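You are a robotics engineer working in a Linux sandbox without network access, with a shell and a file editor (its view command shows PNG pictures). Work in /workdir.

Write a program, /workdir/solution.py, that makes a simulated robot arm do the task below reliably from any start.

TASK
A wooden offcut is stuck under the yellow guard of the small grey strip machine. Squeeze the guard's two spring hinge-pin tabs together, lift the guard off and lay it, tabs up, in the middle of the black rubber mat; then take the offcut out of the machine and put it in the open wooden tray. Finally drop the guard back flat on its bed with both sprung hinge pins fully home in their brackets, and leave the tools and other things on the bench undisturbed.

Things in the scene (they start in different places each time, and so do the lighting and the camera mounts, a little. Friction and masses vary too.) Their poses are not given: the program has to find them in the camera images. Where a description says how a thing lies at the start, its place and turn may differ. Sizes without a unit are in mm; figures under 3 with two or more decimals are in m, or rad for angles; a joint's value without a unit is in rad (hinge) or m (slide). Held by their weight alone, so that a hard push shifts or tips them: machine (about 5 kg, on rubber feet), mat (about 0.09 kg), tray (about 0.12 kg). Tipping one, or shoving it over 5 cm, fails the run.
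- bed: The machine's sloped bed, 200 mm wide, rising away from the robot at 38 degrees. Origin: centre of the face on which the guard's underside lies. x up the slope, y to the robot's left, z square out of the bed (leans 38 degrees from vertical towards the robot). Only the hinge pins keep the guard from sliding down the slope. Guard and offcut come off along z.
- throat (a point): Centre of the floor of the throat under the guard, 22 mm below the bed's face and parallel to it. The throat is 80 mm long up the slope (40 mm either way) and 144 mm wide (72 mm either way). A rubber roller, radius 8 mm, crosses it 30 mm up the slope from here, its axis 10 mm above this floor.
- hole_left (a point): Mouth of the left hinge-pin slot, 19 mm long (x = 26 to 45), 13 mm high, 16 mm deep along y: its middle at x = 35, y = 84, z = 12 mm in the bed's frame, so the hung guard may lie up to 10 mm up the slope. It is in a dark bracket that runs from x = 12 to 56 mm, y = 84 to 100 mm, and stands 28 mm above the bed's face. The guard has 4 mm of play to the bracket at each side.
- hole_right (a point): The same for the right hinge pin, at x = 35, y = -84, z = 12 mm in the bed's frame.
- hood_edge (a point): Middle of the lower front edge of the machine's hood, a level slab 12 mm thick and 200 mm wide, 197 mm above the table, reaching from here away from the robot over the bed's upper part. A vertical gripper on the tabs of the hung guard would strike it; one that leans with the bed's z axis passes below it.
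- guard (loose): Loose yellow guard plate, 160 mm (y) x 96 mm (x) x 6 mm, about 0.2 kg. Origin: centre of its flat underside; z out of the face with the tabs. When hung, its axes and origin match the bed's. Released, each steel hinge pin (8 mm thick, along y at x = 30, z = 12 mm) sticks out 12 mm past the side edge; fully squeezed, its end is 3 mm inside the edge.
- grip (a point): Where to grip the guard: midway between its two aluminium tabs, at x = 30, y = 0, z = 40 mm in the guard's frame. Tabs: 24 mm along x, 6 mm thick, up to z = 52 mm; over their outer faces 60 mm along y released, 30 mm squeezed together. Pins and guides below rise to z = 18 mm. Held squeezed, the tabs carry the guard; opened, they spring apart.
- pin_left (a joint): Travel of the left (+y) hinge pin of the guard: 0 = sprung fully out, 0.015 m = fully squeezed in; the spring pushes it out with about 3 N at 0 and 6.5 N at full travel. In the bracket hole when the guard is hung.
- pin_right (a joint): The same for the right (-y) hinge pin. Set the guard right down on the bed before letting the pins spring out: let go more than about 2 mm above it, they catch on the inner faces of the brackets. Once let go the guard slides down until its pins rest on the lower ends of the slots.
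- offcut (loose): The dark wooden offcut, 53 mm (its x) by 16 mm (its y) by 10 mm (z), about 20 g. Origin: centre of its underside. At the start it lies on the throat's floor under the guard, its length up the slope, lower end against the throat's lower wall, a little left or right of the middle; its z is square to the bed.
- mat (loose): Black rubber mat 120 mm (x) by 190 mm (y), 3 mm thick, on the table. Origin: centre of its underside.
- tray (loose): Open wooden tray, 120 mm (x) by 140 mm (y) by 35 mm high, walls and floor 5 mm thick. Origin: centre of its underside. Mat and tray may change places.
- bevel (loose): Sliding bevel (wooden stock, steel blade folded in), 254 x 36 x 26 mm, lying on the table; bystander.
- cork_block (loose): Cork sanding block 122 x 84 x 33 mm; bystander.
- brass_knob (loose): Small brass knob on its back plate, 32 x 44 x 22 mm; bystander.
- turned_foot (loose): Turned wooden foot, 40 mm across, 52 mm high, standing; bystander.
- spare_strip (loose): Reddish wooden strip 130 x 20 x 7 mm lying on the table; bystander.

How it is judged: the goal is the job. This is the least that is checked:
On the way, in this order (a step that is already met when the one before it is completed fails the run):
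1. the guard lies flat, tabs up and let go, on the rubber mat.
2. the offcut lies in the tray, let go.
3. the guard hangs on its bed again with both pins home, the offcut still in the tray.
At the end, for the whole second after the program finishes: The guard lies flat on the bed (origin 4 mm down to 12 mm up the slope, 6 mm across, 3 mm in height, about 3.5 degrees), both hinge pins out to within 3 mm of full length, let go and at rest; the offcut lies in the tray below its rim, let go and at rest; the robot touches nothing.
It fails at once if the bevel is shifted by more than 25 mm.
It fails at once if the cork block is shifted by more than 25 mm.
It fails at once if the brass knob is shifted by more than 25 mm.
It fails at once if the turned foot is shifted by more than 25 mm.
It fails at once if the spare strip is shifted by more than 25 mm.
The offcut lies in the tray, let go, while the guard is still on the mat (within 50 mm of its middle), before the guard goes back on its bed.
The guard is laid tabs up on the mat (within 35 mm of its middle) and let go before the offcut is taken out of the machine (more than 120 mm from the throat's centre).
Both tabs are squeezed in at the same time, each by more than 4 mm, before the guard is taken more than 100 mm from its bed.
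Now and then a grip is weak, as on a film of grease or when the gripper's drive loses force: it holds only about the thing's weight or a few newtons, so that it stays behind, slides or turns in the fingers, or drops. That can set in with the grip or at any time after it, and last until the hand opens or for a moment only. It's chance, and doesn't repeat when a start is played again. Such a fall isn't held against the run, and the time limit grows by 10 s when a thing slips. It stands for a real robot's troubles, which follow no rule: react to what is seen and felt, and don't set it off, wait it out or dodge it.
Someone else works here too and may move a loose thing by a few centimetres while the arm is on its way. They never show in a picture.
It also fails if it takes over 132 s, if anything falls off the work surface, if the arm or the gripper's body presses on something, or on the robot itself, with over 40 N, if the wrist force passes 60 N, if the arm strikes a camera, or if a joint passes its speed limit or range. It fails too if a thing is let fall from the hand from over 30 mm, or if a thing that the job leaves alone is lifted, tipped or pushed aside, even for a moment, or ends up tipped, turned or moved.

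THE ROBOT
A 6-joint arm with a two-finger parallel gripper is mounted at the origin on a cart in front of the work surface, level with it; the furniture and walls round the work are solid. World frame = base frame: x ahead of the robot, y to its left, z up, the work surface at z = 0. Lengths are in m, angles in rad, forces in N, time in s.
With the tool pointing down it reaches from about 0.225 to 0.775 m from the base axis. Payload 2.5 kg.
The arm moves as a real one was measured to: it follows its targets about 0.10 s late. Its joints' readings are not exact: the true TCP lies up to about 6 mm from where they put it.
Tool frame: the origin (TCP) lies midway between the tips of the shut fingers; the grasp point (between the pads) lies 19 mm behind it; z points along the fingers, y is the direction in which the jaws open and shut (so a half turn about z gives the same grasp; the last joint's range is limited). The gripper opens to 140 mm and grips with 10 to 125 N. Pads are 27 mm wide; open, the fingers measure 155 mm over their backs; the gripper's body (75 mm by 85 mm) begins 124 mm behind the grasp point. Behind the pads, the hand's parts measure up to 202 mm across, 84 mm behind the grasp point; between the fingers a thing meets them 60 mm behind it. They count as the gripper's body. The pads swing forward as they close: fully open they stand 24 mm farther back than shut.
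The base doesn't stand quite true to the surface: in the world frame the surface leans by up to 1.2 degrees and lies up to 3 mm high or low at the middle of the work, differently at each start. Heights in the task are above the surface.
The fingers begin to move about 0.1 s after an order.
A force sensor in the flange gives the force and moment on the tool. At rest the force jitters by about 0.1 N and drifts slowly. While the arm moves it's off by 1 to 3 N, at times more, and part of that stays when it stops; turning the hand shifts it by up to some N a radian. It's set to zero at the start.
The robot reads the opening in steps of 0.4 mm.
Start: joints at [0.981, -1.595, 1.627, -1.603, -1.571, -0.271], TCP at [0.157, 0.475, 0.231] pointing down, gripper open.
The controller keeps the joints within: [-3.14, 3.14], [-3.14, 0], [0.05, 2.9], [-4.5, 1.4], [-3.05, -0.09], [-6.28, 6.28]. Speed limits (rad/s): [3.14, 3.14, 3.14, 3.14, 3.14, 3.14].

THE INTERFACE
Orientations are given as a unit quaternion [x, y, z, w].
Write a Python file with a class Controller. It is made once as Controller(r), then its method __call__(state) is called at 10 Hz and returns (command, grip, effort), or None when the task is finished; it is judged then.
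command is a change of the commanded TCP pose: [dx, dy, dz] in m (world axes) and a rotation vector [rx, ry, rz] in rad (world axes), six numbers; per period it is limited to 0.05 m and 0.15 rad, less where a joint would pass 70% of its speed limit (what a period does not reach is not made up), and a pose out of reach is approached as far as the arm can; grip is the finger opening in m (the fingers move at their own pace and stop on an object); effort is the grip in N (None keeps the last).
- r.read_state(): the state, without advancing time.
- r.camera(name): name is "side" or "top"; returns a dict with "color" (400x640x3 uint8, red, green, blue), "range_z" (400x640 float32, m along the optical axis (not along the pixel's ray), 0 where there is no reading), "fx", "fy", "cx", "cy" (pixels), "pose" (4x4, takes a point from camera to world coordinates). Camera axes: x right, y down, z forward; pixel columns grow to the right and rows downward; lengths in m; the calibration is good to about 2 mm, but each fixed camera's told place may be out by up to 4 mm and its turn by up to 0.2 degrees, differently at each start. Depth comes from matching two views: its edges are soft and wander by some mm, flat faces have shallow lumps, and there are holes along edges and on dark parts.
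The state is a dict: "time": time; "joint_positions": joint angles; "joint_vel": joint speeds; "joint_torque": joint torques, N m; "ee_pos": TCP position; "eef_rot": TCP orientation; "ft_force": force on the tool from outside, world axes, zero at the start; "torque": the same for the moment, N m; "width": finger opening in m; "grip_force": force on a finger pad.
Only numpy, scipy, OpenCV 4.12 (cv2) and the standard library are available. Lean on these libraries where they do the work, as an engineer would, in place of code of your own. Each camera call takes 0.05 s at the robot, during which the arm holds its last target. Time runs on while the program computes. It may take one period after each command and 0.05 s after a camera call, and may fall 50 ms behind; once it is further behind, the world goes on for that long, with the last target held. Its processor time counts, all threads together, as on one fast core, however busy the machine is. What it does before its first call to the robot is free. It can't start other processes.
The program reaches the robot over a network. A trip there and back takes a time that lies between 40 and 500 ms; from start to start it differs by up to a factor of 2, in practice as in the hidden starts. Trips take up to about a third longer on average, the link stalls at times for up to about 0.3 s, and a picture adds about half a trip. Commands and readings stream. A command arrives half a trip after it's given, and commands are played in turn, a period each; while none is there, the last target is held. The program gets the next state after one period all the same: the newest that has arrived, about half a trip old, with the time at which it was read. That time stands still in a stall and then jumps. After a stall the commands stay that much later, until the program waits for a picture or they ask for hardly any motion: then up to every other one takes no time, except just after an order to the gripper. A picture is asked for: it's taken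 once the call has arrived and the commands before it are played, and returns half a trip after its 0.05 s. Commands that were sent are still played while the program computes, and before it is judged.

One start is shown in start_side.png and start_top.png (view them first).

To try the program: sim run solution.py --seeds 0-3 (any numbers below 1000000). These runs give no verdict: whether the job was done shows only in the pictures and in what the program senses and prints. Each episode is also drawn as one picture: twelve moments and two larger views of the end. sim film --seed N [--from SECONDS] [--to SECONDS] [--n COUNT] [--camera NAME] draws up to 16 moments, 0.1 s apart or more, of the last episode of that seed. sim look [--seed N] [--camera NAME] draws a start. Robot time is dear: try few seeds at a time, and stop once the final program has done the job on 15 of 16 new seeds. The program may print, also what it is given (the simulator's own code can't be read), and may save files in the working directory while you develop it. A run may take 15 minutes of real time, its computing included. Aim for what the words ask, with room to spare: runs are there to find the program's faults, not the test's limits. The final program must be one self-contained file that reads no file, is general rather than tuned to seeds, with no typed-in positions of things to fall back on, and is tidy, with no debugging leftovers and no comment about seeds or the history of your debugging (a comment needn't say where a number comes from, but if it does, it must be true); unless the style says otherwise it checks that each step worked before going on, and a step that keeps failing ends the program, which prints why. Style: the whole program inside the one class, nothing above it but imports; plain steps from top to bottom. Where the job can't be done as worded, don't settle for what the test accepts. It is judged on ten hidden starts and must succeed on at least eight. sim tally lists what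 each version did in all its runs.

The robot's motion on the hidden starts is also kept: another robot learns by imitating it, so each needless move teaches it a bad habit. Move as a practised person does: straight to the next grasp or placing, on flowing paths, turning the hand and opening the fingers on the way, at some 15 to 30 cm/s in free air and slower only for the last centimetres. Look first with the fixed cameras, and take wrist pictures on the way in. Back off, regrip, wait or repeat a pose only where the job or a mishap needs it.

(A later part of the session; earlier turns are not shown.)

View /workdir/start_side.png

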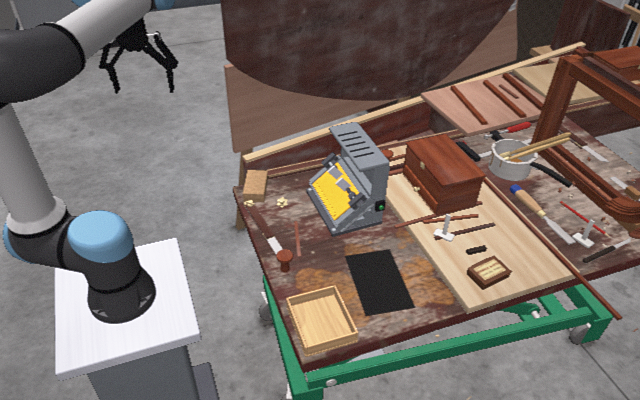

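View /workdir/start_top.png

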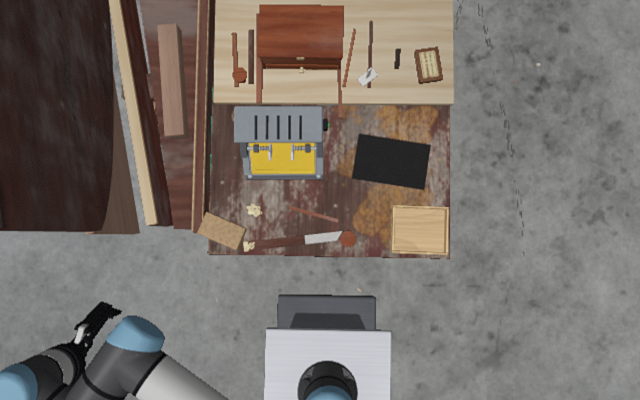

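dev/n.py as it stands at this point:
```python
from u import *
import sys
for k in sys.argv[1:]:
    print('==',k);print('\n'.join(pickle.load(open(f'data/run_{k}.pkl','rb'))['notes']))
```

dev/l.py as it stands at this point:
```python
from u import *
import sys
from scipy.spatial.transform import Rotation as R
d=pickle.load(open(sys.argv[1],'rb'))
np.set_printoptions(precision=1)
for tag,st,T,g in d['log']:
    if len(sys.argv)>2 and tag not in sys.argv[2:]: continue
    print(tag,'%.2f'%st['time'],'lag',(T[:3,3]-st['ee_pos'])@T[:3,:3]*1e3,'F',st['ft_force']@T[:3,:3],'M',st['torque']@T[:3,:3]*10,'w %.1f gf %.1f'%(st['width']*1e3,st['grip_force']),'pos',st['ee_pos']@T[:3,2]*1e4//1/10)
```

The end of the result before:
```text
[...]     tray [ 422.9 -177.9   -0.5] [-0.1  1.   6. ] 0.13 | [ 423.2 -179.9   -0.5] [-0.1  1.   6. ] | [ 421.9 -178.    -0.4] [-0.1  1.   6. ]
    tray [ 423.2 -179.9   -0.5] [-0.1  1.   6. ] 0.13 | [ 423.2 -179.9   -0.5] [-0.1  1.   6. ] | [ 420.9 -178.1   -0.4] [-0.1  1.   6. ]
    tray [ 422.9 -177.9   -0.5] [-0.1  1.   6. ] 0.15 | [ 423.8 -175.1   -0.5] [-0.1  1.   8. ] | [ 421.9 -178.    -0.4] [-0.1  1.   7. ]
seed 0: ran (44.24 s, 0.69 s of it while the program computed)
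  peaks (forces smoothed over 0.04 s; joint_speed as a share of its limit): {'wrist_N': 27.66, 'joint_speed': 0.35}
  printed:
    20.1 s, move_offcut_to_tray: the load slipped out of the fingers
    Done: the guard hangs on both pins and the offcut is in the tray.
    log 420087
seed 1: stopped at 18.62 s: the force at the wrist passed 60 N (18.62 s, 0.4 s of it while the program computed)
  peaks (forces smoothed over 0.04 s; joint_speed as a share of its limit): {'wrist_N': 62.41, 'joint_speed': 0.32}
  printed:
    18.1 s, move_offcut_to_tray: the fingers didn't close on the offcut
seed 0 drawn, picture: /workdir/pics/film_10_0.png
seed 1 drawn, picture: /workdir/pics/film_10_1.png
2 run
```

```bash
cd /workdir; python3 dev/n.py 420087; python3 dev/l.py data/run_420087.pkl | cut -c1-150 | grep -E "grasp|set_down|release|offcut/travel|^travel" | sed 's/pos.*//' | head -230
```

View /workdir/pics/film_10_0.png

View /workdir/pics/film_10_1.png

```text
== 420087
0.6 guard 1 [561.  115.7  74.6] [ -4.1 -37.4 -10.8]
0.6 mat 2 tab [  92.  -175.3    0. ] [-0.  0. -8.]
0.6 tray 2 tab [ -95. -187.    0.] [-0. -0.  1.]
0.6 machine [558.9 118.   69.5] [  0.5   0.1 -11.3] shift [-2.0479  2.3511 -3.8372]
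4.4 offset [2.1 1.4 6.3]
4.4 guard 2 bed [ 0.2 -0.2  0.5] [ 0.2 -0.9  0. ]
10.2 guard 1 mat [-1.6 -3.3 55. ] [-0.4  1.2 -0.2]
10.2 in_hand [-31.6  -3.3 -24. ] [-0.4  1.2 -0.2] w 0.028350000000000004
10.2 mat 1 mat [ 0. -1.  0.] [-0. -0.  0.]
12.7 set_down beyond goal 1.9
16.8 guard 1 mat [-0.5  2.1  3.9] [ 0.4 -3.8 -0. ]
16.8 mat 1 mat [0. 5. 0.] [-0. -0.  0.]
16.8 offcut 1 bed [-17.   -1.2 -22. ] [ -0.   -0.  177.3]
16.8 offcut 1 bed [-17.   -1.2 -22. ] [ -0.   -0.  177.3]
21.1 offcut 1 bed [-17.8  -4.3 -22. ] [ -0.   -0.  175.8]
21.1 offcut 1 bed [-17.8  -4.3 -22. ] [ -0.   -0.  175.8]
27.2 tray 1 tray [ -2.  -14.8   0. ] [-0. -0. -1.]
32.2 tray 2 tray [ 2. 15.  0.] [0. 0. 2.]
32.2 offcut 2 tray [ -2.8 -20.1   1.8] [ -0.    0.  169.3]
32.2 guard 2 mat [ 1.3 -3.2 -0.5] [ 0.4 -0.5  0.2]
38.6 guard 2 bed [ 3.4  0.4 44.5] [-0.2  0.7 -0.8]
38.6 in_hand [-31.1   0.4 -21.5] [-0.2  0.7 -0.8] w 0.027972
40.6 set_down beyond goal -0.1
41.0 on_bed bed [4.9 0.  0. ] [ 0.  -0.  -0.2]
42.8 on_bed bed [0.  0.1 0. ] [ 0.  -0.  -0.1]
42.8 pins [ 0.659  -0.0093]
move_guard_to_mat/pick_guard/grasp/approach/move 3.61 lag [-0.1  0.1  6.3] F [8.1 7.3 1.2] M [-2.5 -8.9  1. ] w 80.1 gf 0.0 
move_guard_to_mat/pick_guard/grasp/approach/move 4.54 lag [-1.3  0.5  2.8] F [ 8.8  7.4 -0.3] M [-2.5 -8.9  1. ] w 80.1 gf 0.0 
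move_guard_to_mat/pick_guard/grasp/approach/move 4.65 lag [-2.9  1.   7.1] F [ 8.9  7.2 -0.2] M [-2.6 -8.7  1. ] w 80.1 gf 0.0 
move_guard_to_mat/pick_guard/grasp/approach/move 4.75 lag [-4.6  1.7 12.8] F [ 9.1  7.6 -0.4] M [-2.5 -8.6  1. ] w 80.1 gf 0.0 
move_guard_to_mat/pick_guard/grasp/approach/move 4.85 lag [-5.5  2.  18.8] F [ 9.1  7.7 -0.1] M [-2.4 -8.6  1. ] w 80.1 gf 0.0 
move_guard_to_mat/pick_guard/grasp/approach/move 4.94 lag [-5.1  1.8 23.9] F [ 9.4  7.  -0.5] M [-2.3 -8.6  0.9] w 80.1 gf 0.0 
move_guard_to_mat/pick_guard/grasp/approach/move 5.05 lag [-3.5  1.3 26.8] F [ 9.2  7.5 -0.4] M [-2.5 -8.8  0.9] w 80.1 gf 0.0 
move_guard_to_mat/pick_guard/grasp/approach/move 5.13 lag [-2.1  0.8 28.7] F [ 8.   7.8 -0.3] M [-2.6 -9.1  1. ] w 80.1 gf 0.0 
move_guard_to_mat/pick_guard/grasp/approach/move 5.24 lag [-0.8  0.3 27. ] F [ 9.1  7.8 -0.1] M [-2.5 -9.2  1. ] w 80.1 gf 0.0 
move_guard_to_mat/pick_guard/grasp/approach/move 5.33 lag [-0.2  0.1 24.2] F [ 8.6  7.3 -0.1] M [-2.5 -9.3  1. ] w 80.1 gf 0.0 
move_guard_to_mat/pick_guard/grasp/approach/move 5.45 lag [-0.   0.  17.9] F [ 8.9  7.5 -0.6] M [-2.5 -8.9  1.1] w 80.1 gf 0.0 
move_guard_to_mat/pick_guard/grasp/approach/move 5.55 lag [ 0.  -0.  12.1] F [ 9.4  7.1 -0.7] M [-2.5 -9.1  1.1] w 80.1 gf 0.0 
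move_guard_to_mat/pick_guard/grasp/approach/move 5.63 lag [ 0.1 -0.   7.7] F [ 8.5  7.1 -0.3] M [-2.4 -9.   1. ] w 80.1 gf 0.0 
move_guard_to_mat/pick_guard/grasp/work_jaws 5.73 lag [ 0.1 -0.   2. ] F [ 9.9  7.5 -0.2] M [-2.5 -9.   0.9] w 80.1 gf 0.0 
move_guard_to_mat/pick_guard/grasp/work_jaws 5.85 lag [ 0.  -0.  -1.9] F [8.9 7.2 0. ] M [-2.4 -8.9  1.2] w 80.1 gf 0.0 
move_guard_to_mat/pick_guard/grasp/work_jaws 5.95 lag [ 0.1 -0.  -4. ] F [9.2 7.4 0.1] M [-2.4 -8.9  1. ] w 80.1 gf 0.0 
move_guard_to_mat/pick_guard/grasp/work_jaws 6.05 lag [ 0.1 -0.  -5. ] F [9.  7.4 0. ] M [-2.5 -9.1  1. ] w 80.1 gf 0.0 
move_guard_to_mat/pick_guard/grasp/work_jaws 6.14 lag [ 0.1  0.  -4.5] F [8.9 7.2 0.1] M [-2.6 -8.9  1. ] w 70.3 gf 0.0 
move_guard_to_mat/pick_guard/grasp 6.25 lag [ 0.   0.  -2.9] F [8.7 8.2 1.9] M [-3.1 -9.5  0.6] w 60.1 gf 2.2 
move_guard_to_mat/pick_guard/grasp 6.33 lag [ 0.1 -0.  -2. ] F [ 8.7  7.4 -0.3] M [ -1.9 -10.2   1.6] w 51.4 gf 4.2 
move_guard_to_mat/pick_guard/grasp 6.45 lag [ 0.2 -0.  -0.9] F [7.8 7.2 1.7] M [ -2.4 -13.2   1.1] w 40.4 gf 5.3 
move_guard_to_mat/pick_guard/grasp 6.53 lag [ 0.4 -0.  -0.4] F [7.4 7.6 0.3] M [ -2.2 -14.    1.1] w 31.4 gf 6.4 
move_guard_to_mat/lay_guard/set_down/set_down/approach/move 9.75 lag [ 0.4 -0.   7.6] F [8.  7.8 2.9] M [-2.4  3.4  0.8] w 28.4 gf 24.5 
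move_guard_to_mat/lay_guard/set_down/set_down/approach/move 10.30 lag [ 0.2 -0.4  2.8] F [7.9 7.6 1.6] M [-2.4  3.2  0.9] w 28.4 gf 24.5 
move_guard_to_mat/lay_guard/set_down/set_down/approach/move 10.38 lag [ 0.2 -0.9  7.4] F [7.7 7.6 1.7] M [-2.2  3.2  0.8] w 28.4 gf 24.5 
move_guard_to_mat/lay_guard/set_down/set_down/approach/move 10.50 lag [ 0.2 -1.4 13.5] F [7.9 7.4 1.4] M [-2.5  3.2  1. ] w 28.4 gf 24.5 
move_guard_to_mat/lay_guard/set_down/set_down/approach/move 10.59 lag [ 0.1 -1.6 19.7] F [8.1 7.3 1.3] M [-2.5  3.1  1. ] w 28.4 gf 24.5 
move_guard_to_mat/lay_guard/set_down/set_down/approach/move 10.70 lag [ 0.1 -1.3 24.2] F [8.6 7.4 1. ] M [-2.5  3.3  1. ] w 28.4 gf 24.5 
move_guard_to_mat/lay_guard/set_down/set_down/approach/move 10.80 lag [ 0.  -0.9 26.7] F [7.6 8.  1.5] M [-2.4  3.   0.9] w 28.4 gf 24.5 
move_guard_to_mat/lay_guard/set_down/set_down/approach/move 10.88 lag [ 0.1 -0.5 28.3] F [7.6 7.6 1.7] M [-2.5  2.6  0.9] w 28.4 gf 24.5 
move_guard_to_mat/lay_guard/set_down/set_down/approach/move 10.99 lag [ 0.1 -0.1 25. ] F [7.8 7.3 2.2] M [-2.4  2.6  1. ] w 28.4 gf 24.5 
move_guard_to_mat/lay_guard/set_down/set_down/approach/move 11.09 lag [ 0.2  0.  20.8] F [8.  7.9 2. ] M [-2.5  2.3  1. ] w 28.4 gf 24.5 
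move_guard_to_mat/lay_guard/set_down/set_down/approach/move 11.20 lag [ 0.2  0.1 14.7] F [7.3 6.9 2.4] M [-2.5  2.5  1. ] w 28.4 gf 24.5 
move_guard_to_mat/lay_guard/set_down/set_down/approach/move 11.30 lag [0.2 0.1 9.2] F [7.5 7.7 1.8] M [-2.5  2.5  0.9] w 28.4 gf 24.5 
move_guard_to_mat/lay_guard/set_down/set_down/approach/move 11.40 lag [0.2 0.1 4.7] F [7.9 7.5 2.2] M [-2.4  2.5  1. ] w 28.4 gf 24.5 
move_guard_to_mat/lay_guard/set_down/set_down 11.50 lag [0.3 0.1 1.8] F [7.8 7.3 2.8] M [-2.5  2.4  0.9] w 28.4 gf 24.5 
move_guard_to_mat/lay_guard/set_down/set_down 11.60 lag [0.2 0.1 1.3] F [7.8 7.2 1.9] M [-2.4  2.6  0.9] w 28.4 gf 24.5 
move_guard_to_mat/lay_guard/set_down/set_down 11.70 lag [0.2 0.1 1.5] F [7.9 7.3 2. ] M [-2.4  2.7  1. ] w 28.4 gf 24.5 
move_guard_to_mat/lay_guard/set_down/set_down 11.80 lag [0.2 0.1 1.5] F [8.2 7.1 1.7] M [-2.3  2.5  0.9] w 28.4 gf 24.5 
move_guard_to_mat/lay_guard/set_down/set_down 11.90 lag [0.2 0.  1.5] F [8.3 7.3 1.8] M [-2.5  2.6  1. ] w 28.4 gf 24.5 
move_guard_to_mat/lay_guard/set_down/set_down 11.99 lag [0.2 0.1 1.5] F [8.2 7.2 1.9] M [-2.5  2.7  1. ] w 28.4 gf 24.5 
move_guard_to_mat/lay_guard/set_down/set_down 12.10 lag [0.2 0.1 1.5] F [8.  7.4 2.2] M [-2.6  2.7  1. ] w 28.4 gf 24.5 
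move_guard_to_mat/lay_guard/set_down/set_down 12.19 lag [0.2 0.1 1.5] F [8.1 7.3 2. ] M [-2.5  2.8  1. ] w 28.4 gf 24.5 
move_guard_to_mat/lay_guard/set_down/set_down 12.30 lag [0.2 0.1 1.5] F [7.8 7.1 2. ] M [-2.6  2.7  0.9] w 28.4 gf 24.5 
move_guard_to_mat/lay_guard/set_down/set_down 12.39 lag [0.2 0.1 1.5] F [7.8 7.1 1.8] M [-2.5  2.5  1. ] w 28.4 gf 24.5 
move_guard_to_mat/lay_guard/set_down/set_down 12.50 lag [0.2 0.1 1.5] F [8.4 7.3 1.4] M [-2.8  2.9  0.8] w 28.4 gf 24.6 
move_guard_to_mat/lay_guard/set_down/set_down 12.59 lag [0.1 0.  0.1] F [ 6.5  6.8 -1.8] M [-1.3 -2.5  1.1] w 28.4 gf 24.9 
move_guard_to_mat/lay_guard/release/work_jaws 12.70 lag [0.1 0.  0.7] F [ 5.3  6.5 -5. ] M [ 0.1 -7.6  1. ] w 28.4 gf 25.2 
move_guard_to_mat/lay_guard/release/work_jaws 12.80 lag [ 0.  -0.   1.4] F [  3.    5.7 -10. ] M [  2.1 -15.2   1.3] w 28.4 gf 25.7 
move_guard_to_mat/lay_guard/release/work_jaws 12.88 lag [-0.  -0.   2.5] F [  0.9   5.3 -14.4] M [  3.8 -22.3   1.2] w 28.4 gf 26.1 
move_guard_to_mat/lay_guard/release/work_jaws 13.00 lag [0.1 0.  4.2] F [ 5.   6.7 -4.3] M [ 0.  -8.9  1.1] w 28.4 gf 25.1 
move_guard_to_mat/lay_guard/release/work_jaws 13.10 lag [0.  0.  5.4] F [8.2 7.1 1.4] M [-3.1  2.4  0.7] w 38.2 gf 5.5 
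move_guard_to_mat/lay_guard/release 13.19 lag [ 0.1 -0.   4.6] F [8.3 7.2 1.2] M [-3.   3.2  0.9] w 48.4 gf 4.4 
move_offcut_to_tray/pick_offcut/grasp/approach/move 16.40 lag [ 0.  -0.   6.6] F [8.5 7.9 0.1] M [-2.4 -9.   1. ] w 43.8 gf 0.0 
move_offcut_to_tray/pick_offcut/grasp/approach/move 17.02 lag [-0.9  0.2  3. ] F [ 8.9  7.  -0.1] M [-2.5 -8.8  1. ] w 43.8 gf 0.0 
move_offcut_to_tray/pick_offcut/grasp/approach/move 17.12 lag [-2.2  0.4  7.5] F [ 9.   7.2 -0.1] M [-2.7 -8.7  0.9] w 43.8 gf 0.0 
move_offcut_to_tray/pick_offcut/grasp/approach/move 17.22 lag [-3.9  0.8 13.3] F [ 9.   7.  -0.1] M [-2.6 -8.6  1.1] w 43.8 gf 0.0 
move_offcut_to_tray/pick_offcut/grasp/approach/move 17.31 lag [-5.2  1.1 19.4] F [ 8.8  7.1 -0.6] M [-2.7 -8.6  1.1] w 43.8 gf 0.0 
move_offcut_to_tray/pick_offcut/grasp/approach/move 17.42 lag [-5.6  1.2 23.8] F [ 8.9  7.2 -0.2] M [-2.9 -8.5  1.1] w 43.8 gf 0.0 
move_offcut_to_tray/pick_offcut/grasp/approach/move 17.52 lag [-4.8  1.1 26.5] F [8.9 6.5 0.1] M [-2.9 -8.5  0.9] w 43.8 gf 0.0 
move_offcut_to_tray/pick_offcut/grasp/approach/move 17.62 lag [-3.3  0.7 28.4] F [ 9.2  6.7 -0.2] M [-2.9 -8.8  1. ] w 43.8 gf 0.0 
move_offcut_to_tray/pick_offcut/grasp/approach/move 17.73 lag [-2.   0.5 28.8] F [ 8.6  7.1 -0.7] M [-2.8 -8.5  1.1] w 43.8 gf 0.0 
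move_offcut_to_tray/pick_offcut/grasp/approach/move 17.80 lag [-1.1  0.3 29.6] F [ 9.8  7.1 -0.6] M [-2.8 -8.7  1. ] w 43.8 gf 0.0 
move_offcut_to_tray/pick_offcut/grasp/approach/move 17.92 lag [-0.3  0.1 25.8] F [ 9.4  6.6 -0.3] M [-3.  -8.6  1.1] w 43.8 gf 0.0 
move_offcut_to_tray/pick_offcut/grasp/approach/move 18.00 lag [-0.1  0.  22.5] F [ 8.9  6.8 -0.5] M [-3.  -8.7  1.1] w 43.8 gf 0.0 
move_offcut_to_tray/pick_offcut/grasp/approach/move 18.12 lag [ 0.   0.  15.6] F [9.3 7.  0.1] M [-3.1 -8.6  1.2] w 43.8 gf 0.0 
move_offcut_to_tray/pick_offcut/grasp/approach/move 18.23 lag [ 0.  -0.   9.4] F [ 9.2  8.2 -0.1] M [-3.1 -8.5  1.1] w 43.8 gf 0.0 
move_offcut_to_tray/pick_offcut/grasp/approach/move 18.32 lag [ 0.1 -0.   4.9] F [ 9.9  7.5 -0.1] M [-3.1 -8.5  1.2] w 43.8 gf 0.0 
move_offcut_to_tray/pick_offcut/grasp/work_jaws 18.43 lag [ 0.1 -0.   1.3] F [ 9.4  7.3 -0.6] M [-3.  -8.5  1. ] w 43.8 gf 0.0 
move_offcut_to_tray/pick_offcut/grasp/work_jaws 18.52 lag [ 0.   0.  -0.5] F [  6.9   8.6 -14.1] M [ -3.5 -18.7   0.5] w 43.8 gf 6.8 
move_offcut_to_tray/pick_offcut/grasp/work_jaws 18.62 lag [-0.1  0.2 -0.9] F [  3.   11.1 -26.9] M [ -9.5 -30.5  -0.2] w 43.8 gf 13.4 
move_offcut_to_tray/pick_offcut/grasp 18.72 lag [-0.1  0.2 -0.9] F [  3.5  11.3 -25.4] M [-10.6 -29.4  -0.3] w 43.8 gf 12.5 
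move_offcut_to_tray/pick_offcut/grasp 18.81 lag [-0.2  1.6 -0.3] F [  6.9  -4.3 -18.5] M [ 28.6 -17.4   0.5] w 35.9 gf 8.9 
move_offcut_to_tray/pick_offcut/grasp 18.92 lag [-0.7  1.5  0.3] F [  9.2   0.9 -13.5] M [ 21.4 -10.3   1.2] w 26.1 gf 6.8 
move_offcut_to_tray/pick_offcut/grasp 19.02 lag [-0.8  1.3  0.6] F [ 10.    1.8 -11.6] M [18.2 -7.5  1.2] w 16.6 gf 6.0 
move_offcut_to_tray/pick_offcut/grasp/approach/move 20.73 lag [ 0.  -0.1 -1.3] F [9.1 7.  0.7] M [-3.  -8.   1.1] w 0.0 gf 0.0 
move_offcut_to_tray/pick_offcut/grasp/approach/move 21.21 lag [-0.  -0.4  3.1] F [9.1 7.2 0.6] M [-3.  -8.3  1. ] w 0.0 gf 0.0 
move_offcut_to_tray/pick_offcut/grasp/approach/move 21.28 lag [ 0.  -1.   7.7] F [9.2 7.  0.4] M [-3.  -8.4  1. ] w 0.0 gf 0.0 
move_offcut_to_tray/pick_offcut/grasp/approach/move 21.41 lag [-0.  -1.8 13.7] F [9.2 6.8 0.1] M [-3.1 -8.2  1. ] w 0.0 gf 0.0 
move_offcut_to_tray/pick_offcut/grasp/approach/move 21.50 lag [-0.1 -2.6 19.8] F [9.1 7.  0.4] M [-2.8 -8.2  1. ] w 18.1 gf 0.0 
move_offcut_to_tray/pick_offcut/grasp/approach/move 21.60 lag [-0.3 -3.1 24.5] F [ 9.7  7.1 -0.1] M [-3.2 -8.1  1.1] w 42.3 gf 0.0 
move_offcut_to_tray/pick_offcut/grasp/approach/move 21.71 lag [-0.4 -3.5 26.9] F [ 9.1  7.4 -0.4] M [-3.  -8.2  1. ] w 43.8 gf 0.0 
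move_offcut_to_tray/pick_offcut/grasp/approach/move 21.81 lag [-0.5 -3.6 28. ] F [ 9.6  6.9 -0.1] M [-3.1 -8.1  1. ] w 43.8 gf 0.0 
move_offcut_to_tray/pick_offcut/grasp/approach/move 21.91 lag [-0.5 -3.7 28.2] F [10.1  7.3 -0.9] M [-3.1 -8.4  0.8] w 43.8 gf 0.0 
move_offcut_to_tray/pick_offcut/grasp/approach/move 22.01 lag [-0.6 -3.6 28.2] F [ 9.6  6.6 -0.4] M [-3.2 -8.3  1. ] w 43.8 gf 0.0 
move_offcut_to_tray/pick_offcut/grasp/approach/move 22.09 lag [-0.6 -3.6 29.3] F [ 9.8  7.4 -0.4] M [-3.2 -8.4  1. ] w 43.8 gf 0.0 
move_offcut_to_tray/pick_offcut/grasp/approach/move 22.20 lag [-0.6 -3.1 28.8] F [9.1 7.  0.1] M [-3.2 -8.5  1. ] w 43.8 gf 0.0 
move_offcut_to_tray/pick_offcut/grasp/approach/move 22.30 lag [-0.5 -2.4 28.8] F [ 9.7  6.7 -0. ] M [-3.3 -8.2  1.2] w 43.8 gf 0.0 
move_offcut_to_tray/pick_offcut/grasp/approach/move 22.41 lag [-0.3 -1.6 28.3] F [ 9.6  7.2 -0.1] M [-3.3 -8.4  1. ] w 43.8 gf 0.0 
move_offcut_to_tray/pick_offcut/grasp/approach/move 22.50 lag [-0.2 -0.9 28.6] F [ 9.6  7.3 -0.5] M [-3.3 -8.4  1. ] w 43.8 gf 0.0 
move_offcut_to_tray/pick_offcut/grasp/approach/move 22.60 lag [-0.1 -0.4 27.6] F [ 9.1  7.2 -1.1] M [-3.3 -8.5  1. ] w 43.8 gf 0.0 
move_offcut_to_tray/pick_offcut/grasp/approach/move 22.70 lag [-0.  -0.1 25.1] F [ 9.7  6.9 -0.4] M [-3.3 -8.5  1.1] w 43.8 gf 0.0 
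move_offcut_to_tray/pick_offcut/grasp/approach/move 22.81 lag [-0.   0.  20.2] F [ 9.2  7.  -0.4] M [-3.1 -8.5  1.1] w 43.8 gf 0.0 
move_offcut_to_tray/pick_offcut/grasp/approach/move 22.91 lag [ 0.   0.  14.7] F [ 9.7  7.1 -0.9] M [-3.3 -8.5  1.1] w 43.8 gf 0.0 
move_offcut_to_tray/pick_offcut/grasp/approach/move 23.01 lag [ 0.  -0.   9.2] F [ 9.1  7.1 -0.7] M [-3.3 -8.4  1.1] w 43.8 gf 0.0 
move_offcut_to_tray/pick_offcut/grasp/approach/move 23.11 lag [ 0.1 -0.   4.8] F [ 9.4  7.3 -0.3] M [-3.4 -8.6  1. ] w 43.8 gf 0.0 
move_offcut_to_tray/pick_offcut/grasp/work_jaws 23.21 lag [ 0.1 -0.   1.3] F [ 9.2  6.9 -0.4] M [-3.2 -8.7  1.2] w 43.8 gf 0.0 
move_offcut_to_tray/pick_offcut/grasp/work_jaws 23.30 lag [-0.   0.  -0.4] F [  7.7   7.6 -10.6] M [ -2.9 -15.7   0.4] w 43.8 gf 5.1 
move_offcut_to_tray/pick_offcut/grasp/work_jaws 23.40 lag [-0.1  0.2 -0.9] F [  3.7  10.8 -25.8] M [ -9.7 -29.   -0.2] w 43.8 gf 12.8 
move_offcut_to_tray/pick_offcut/grasp 23.51 lag [-0.1  0.2 -0.9] F [  4.4  10.7 -22.2] M [-10.6 -26.6   0. ] w 43.8 gf 10.9 
move_offcut_to_tray/pick_offcut/grasp 23.58 lag [-0.2  1.6 -0.3] F [  7.6  -0.8 -19.2] M [ 24.7 -18.5   0.5] w 35.9 gf 9.4 
move_offcut_to_tray/pick_offcut/grasp 23.71 lag [-0.7  1.4  0.3] F [  9.5   1.6 -11. ] M [18.7 -8.5  1.3] w 25.7 gf 5.3 
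move_offcut_to_tray/pick_offcut/grasp 23.81 lag [-0.8  1.3  0.5] F [ 10.2   1.9 -11.2] M [16.5 -7.1  1.2] w 16.3 gf 5.6 
move_offcut_to_tray/release/work_jaws 28.73 lag [0.1 0.1 4.7] F [8.1 6.8 0. ] M [-2.3  3.   1. ] w 12.1 gf 14.8 
move_offcut_to_tray/release/work_jaws 28.82 lag [0.1 0.  5. ] F [ 8.   7.  -0.2] M [-2.2  2.7  1. ] w 12.1 gf 14.8 
move_offcut_to_tray/release 28.93 lag [-0.  -0.   3.5] F [ 8.2  7.3 -0.5] M [-2.2  2.9  0.7] w 12.1 gf 14.8 
hang_guard/pick_guard/grasp/approach/move 31.32 lag [ 1.4 -0.2 20.3] F [ 8.5  7.4 -0.5] M [-2.3  2.2  0.8] w 80.1 gf 0.0 
hang_guard/pick_guard/grasp/approach/move 32.48 lag [0.9 0.  3. ] F [ 8.   7.2 -0.7] M [-2.4  1.7  1. ] w 80.1 gf 0.0 
hang_guard/pick_guard/grasp/approach/move 32.58 lag [2.1 0.1 7.5] F [ 8.1  7.1 -0.9] M [-2.6  1.7  0.9] w 80.1 gf 0.0 
hang_guard/pick_guard/grasp/approach/move 32.68 lag [ 3.6  0.1 13.3] F [ 7.9  7.3 -1.3] M [-2.4  1.5  1.2] w 80.1 gf 0.0 
hang_guard/pick_guard/grasp/approach/move 32.78 lag [ 4.5  0.1 19.3] F [ 7.6  7.4 -1.8] M [-2.3  1.3  1.1] w 80.1 gf 0.0 
hang_guard/pick_guard/grasp/approach/move 32.88 lag [ 4.4  0.1 24.2] F [ 7.8  7.5 -1.3] M [-2.3  1.2  0.9] w 80.1 gf 0.0 
hang_guard/pick_guard/grasp/approach/move 32.98 lag [ 3.4  0.1 27.6] F [ 7.8  7.2 -1.4] M [-2.5  1.8  1.1] w 80.1 gf 0.0 
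hang_guard/pick_guard/grasp/approach/move 33.08 lag [ 2.   0.  28.7] F [ 8.4  7.  -1.1] M [-2.5  2.4  1. ] w 80.1 gf 0.0 
hang_guard/pick_guard/grasp/approach/move 33.17 lag [ 0.9  0.  28.4] F [ 8.9  6.8 -0.8] M [-2.4  2.8  0.9] w 80.1 gf 0.0 
hang_guard/pick_guard/grasp/approach/move 33.27 lag [ 0.2  0.  25.7] F [ 9.2  6.8 -0.7] M [-2.2  2.9  0.9] w 80.1 gf 0.0 
hang_guard/pick_guard/grasp/approach/move 33.38 lag [ 0.  0. 20.] F [ 7.5  7.2 -0.6] M [-2.4  2.6  1. ] w 80.1 gf 0.0 
hang_guard/pick_guard/grasp/approach/move 33.48 lag [ 0.   0.  14.9] F [ 7.8  6.8 -0.5] M [-2.2  2.5  0.9] w 80.1 gf 0.0 
hang_guard/pick_guard/grasp/approach/move 33.58 lag [0.  0.  8.8] F [ 8.   7.4 -0.3] M [-2.4  2.7  1. ] w 80.1 gf 0.0 
hang_guard/pick_guard/grasp/approach/move 33.67 lag [0.1 0.  4.7] F [ 8.3  7.2 -0.6] M [-2.3  2.7  0.8] w 80.1 gf 0.0 
hang_guard/pick_guard/grasp/work_jaws 33.78 lag [0.1 0.  0. ] F [ 8.1  7.4 -0.3] M [-2.4  2.7  0.9] w 80.1 gf 0.0 
hang_guard/pick_guard/grasp/work_jaws 33.88 lag [ 0.1  0.  -2.7] F [ 8.   7.6 -0.7] M [-2.5  2.6  0.9] w 80.1 gf 0.0 
hang_guard/pick_guard/grasp/work_jaws 33.98 lag [ 0.   0.  -4.2] F [ 8.   7.4 -0.7] M [-2.6  2.7  0.9] w 80.1 gf 0.0 
hang_guard/pick_guard/grasp/work_jaws 34.08 lag [ 0.1  0.  -5.1] F [ 7.8  7.3 -0.4] M [-2.5  2.5  0.9] w 80.1 gf 0.0 
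hang_guard/pick_guard/grasp/work_jaws 34.18 lag [ 0.  -0.  -4.4] F [ 7.8  7.2 -0.1] M [-2.4  2.7  0.9] w 70.3 gf 0.0 
hang_guard/pick_guard/grasp 34.26 lag [-0.   0.1 -3.2] F [ 8.5  4.9 -1.9] M [7.9 4.6 0.8] w 61.2 gf 1.5 
hang_guard/pick_guard/grasp 34.38 lag [-0.  -0.  -1.6] F [8.3 7.4 1.1] M [-1.8  3.1  0.9] w 50.7 gf 4.1 
hang_guard/pick_guard/grasp 34.48 lag [-0.  -0.  -0.7] F [8.8 7.2 1.1] M [-1.7  4.6  0.9] w 40.4 gf 5.2 
hang_guard/pick_guard/grasp 34.58 lag [-0.  -0.  -0.1] F [8.  7.7 0.8] M [-1.8  3.1  0.8] w 30.6 gf 6.3 
hang_guard/set_down/set_down/approach/move 37.88 lag [ 0.7 -0.   9.8] F [7.4 7.6 1.6] M [ -2.4 -13.5   0.9] w 28.0 gf 24.5 
hang_guard/set_down/set_down/approach/move 38.77 lag [0.5 0.  2.9] F [7.8 7.6 1.8] M [ -2.4 -13.5   1. ] w 28.0 gf 24.5 
hang_guard/set_down/set_down/approach/move 38.87 lag [0.6 0.1 7.6] F [7.7 7.5 1.7] M [ -2.4 -13.3   1.1] w 28.0 gf 24.5 
hang_guard/set_down/set_down/approach/move 38.99 lag [ 0.6  0.2 13.6] F [7.5 7.3 1.5] M [ -2.1 -13.6   1.2] w 28.0 gf 24.5 
hang_guard/set_down/set_down/approach/move 39.09 lag [ 0.6  0.2 19.7] F [7.4 6.8 1.2] M [ -2.  -13.5   1.1] w 28.0 gf 24.5 
hang_guard/set_down/set_down/approach/move 39.17 lag [ 0.5  0.2 24.8] F [6.9 6.9 0.9] M [ -2.2 -13.6   1.1] w 28.0 gf 24.5 
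hang_guard/set_down/set_down/approach/move 39.27 lag [ 0.4  0.1 26.8] F [6.9 7.2 1.5] M [ -2.2 -13.7   1. ] w 28.0 gf 24.5 
hang_guard/set_down/set_down/approach/move 39.39 lag [ 0.4  0.  23.9] F [7.7 7.3 1. ] M [ -2.2 -13.7   1. ] w 28.0 gf 24.5 
hang_guard/set_down/set_down/approach/move 39.48 lag [ 0.4  0.  21.1] F [6.8 6.9 0.7] M [ -2.3 -14.    0.9] w 28.0 gf 24.5 
hang_guard/set_down/set_down/approach/move 39.59 lag [ 0.4 -0.  14.6] F [7.6 7.2 1.4] M [ -2.1 -13.8   1. ] w 28.0 gf 24.5 
hang_guard/set_down/set_down/approach/move 39.68 lag [ 0.5 -0.   9.5] F [7.8 6.8 1.4] M [ -2.2 -13.9   1. ] w 28.0 gf 24.5 
hang_guard/set_down/set_down/approach/move 39.79 lag [ 0.5 -0.1  4.7] F [7.1 7.5 1.4] M [ -2.1 -13.8   1. ] w 28.0 gf 24.5 
hang_guard/set_down/set_down 39.89 lag [ 0.5 -0.   1.9] F [7.5 7.3 1.6] M [ -2.2 -13.8   1. ] w 28.0 gf 24.5 
hang_guard/set_down/set_down 39.99 lag [ 0.5 -0.   0.9] F [7.5 7.1 2. ] M [ -2.1 -13.8   1. ] w 28.0 gf 24.5 
hang_guard/set_down/set_down 40.08 lag [ 0.5 -0.   0.9] F [7.1 7.4 1.8] M [ -2.2 -13.8   1. ] w 28.0 gf 24.5 
hang_guard/set_down/set_down 40.19 lag [ 0.5 -0.   0.9] F [7.6 7.2 1.7] M [ -2.1 -14.    0.8] w 28.0 gf 24.5 
hang_guard/set_down/set_down 40.29 lag [ 0.4 -0.   0.9] F [7.1 7.  1.5] M [ -2.4 -13.8   0.9] w 28.0 gf 24.5 
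hang_guard/set_down/set_down 40.39 lag [ 0.4 -0.   0.9] F [7.2 7.3 0.8] M [ -2.1 -14.1   0.9] w 28.0 gf 24.6 
hang_guard/set_down/set_down 40.48 lag [0.3 0.  0.2] F [ 7.7  8.  -2.2] M [ -2.4 -15.9   0.7] w 28.4 gf 25.0 
hang_guard/release/work_jaws 40.59 lag [0.2 0.  0.6] F [ 6.6  8.2 -6.8] M [ -4.1 -20.5   0.6] w 28.4 gf 25.6 
hang_guard/release/work_jaws 41.09 lag [0.2 0.1 1.5] F [ 6.8  8.3 -6. ] M [ -3.2 -19.5   0.6] w 28.4 gf 25.5 
hang_guard/release/work_jaws 41.17 lag [0.2 0.1 2.7] F [ 6.6  7.8 -5.9] M [ -3.3 -19.4   0.5] w 28.4 gf 25.5 
hang_guard/release/work_jaws 41.28 lag [0.2 0.  4.1] F [  5.8   8.5 -10.3] M [ -5.  -23.3   0.6] w 28.4 gf 26.1 
hang_guard/release/work_jaws 41.38 lag [0.3 0.  5.3] F [7.4 7.1 0.9] M [ -1.6 -13.6   1.1] w 38.6 gf 5.4 
hang_guard/release 41.48 lag [0.4 0.  4.5] F [7.2 6.6 1.4] M [ -2.  -13.7   1. ] w 48.8 gf 4.3
```

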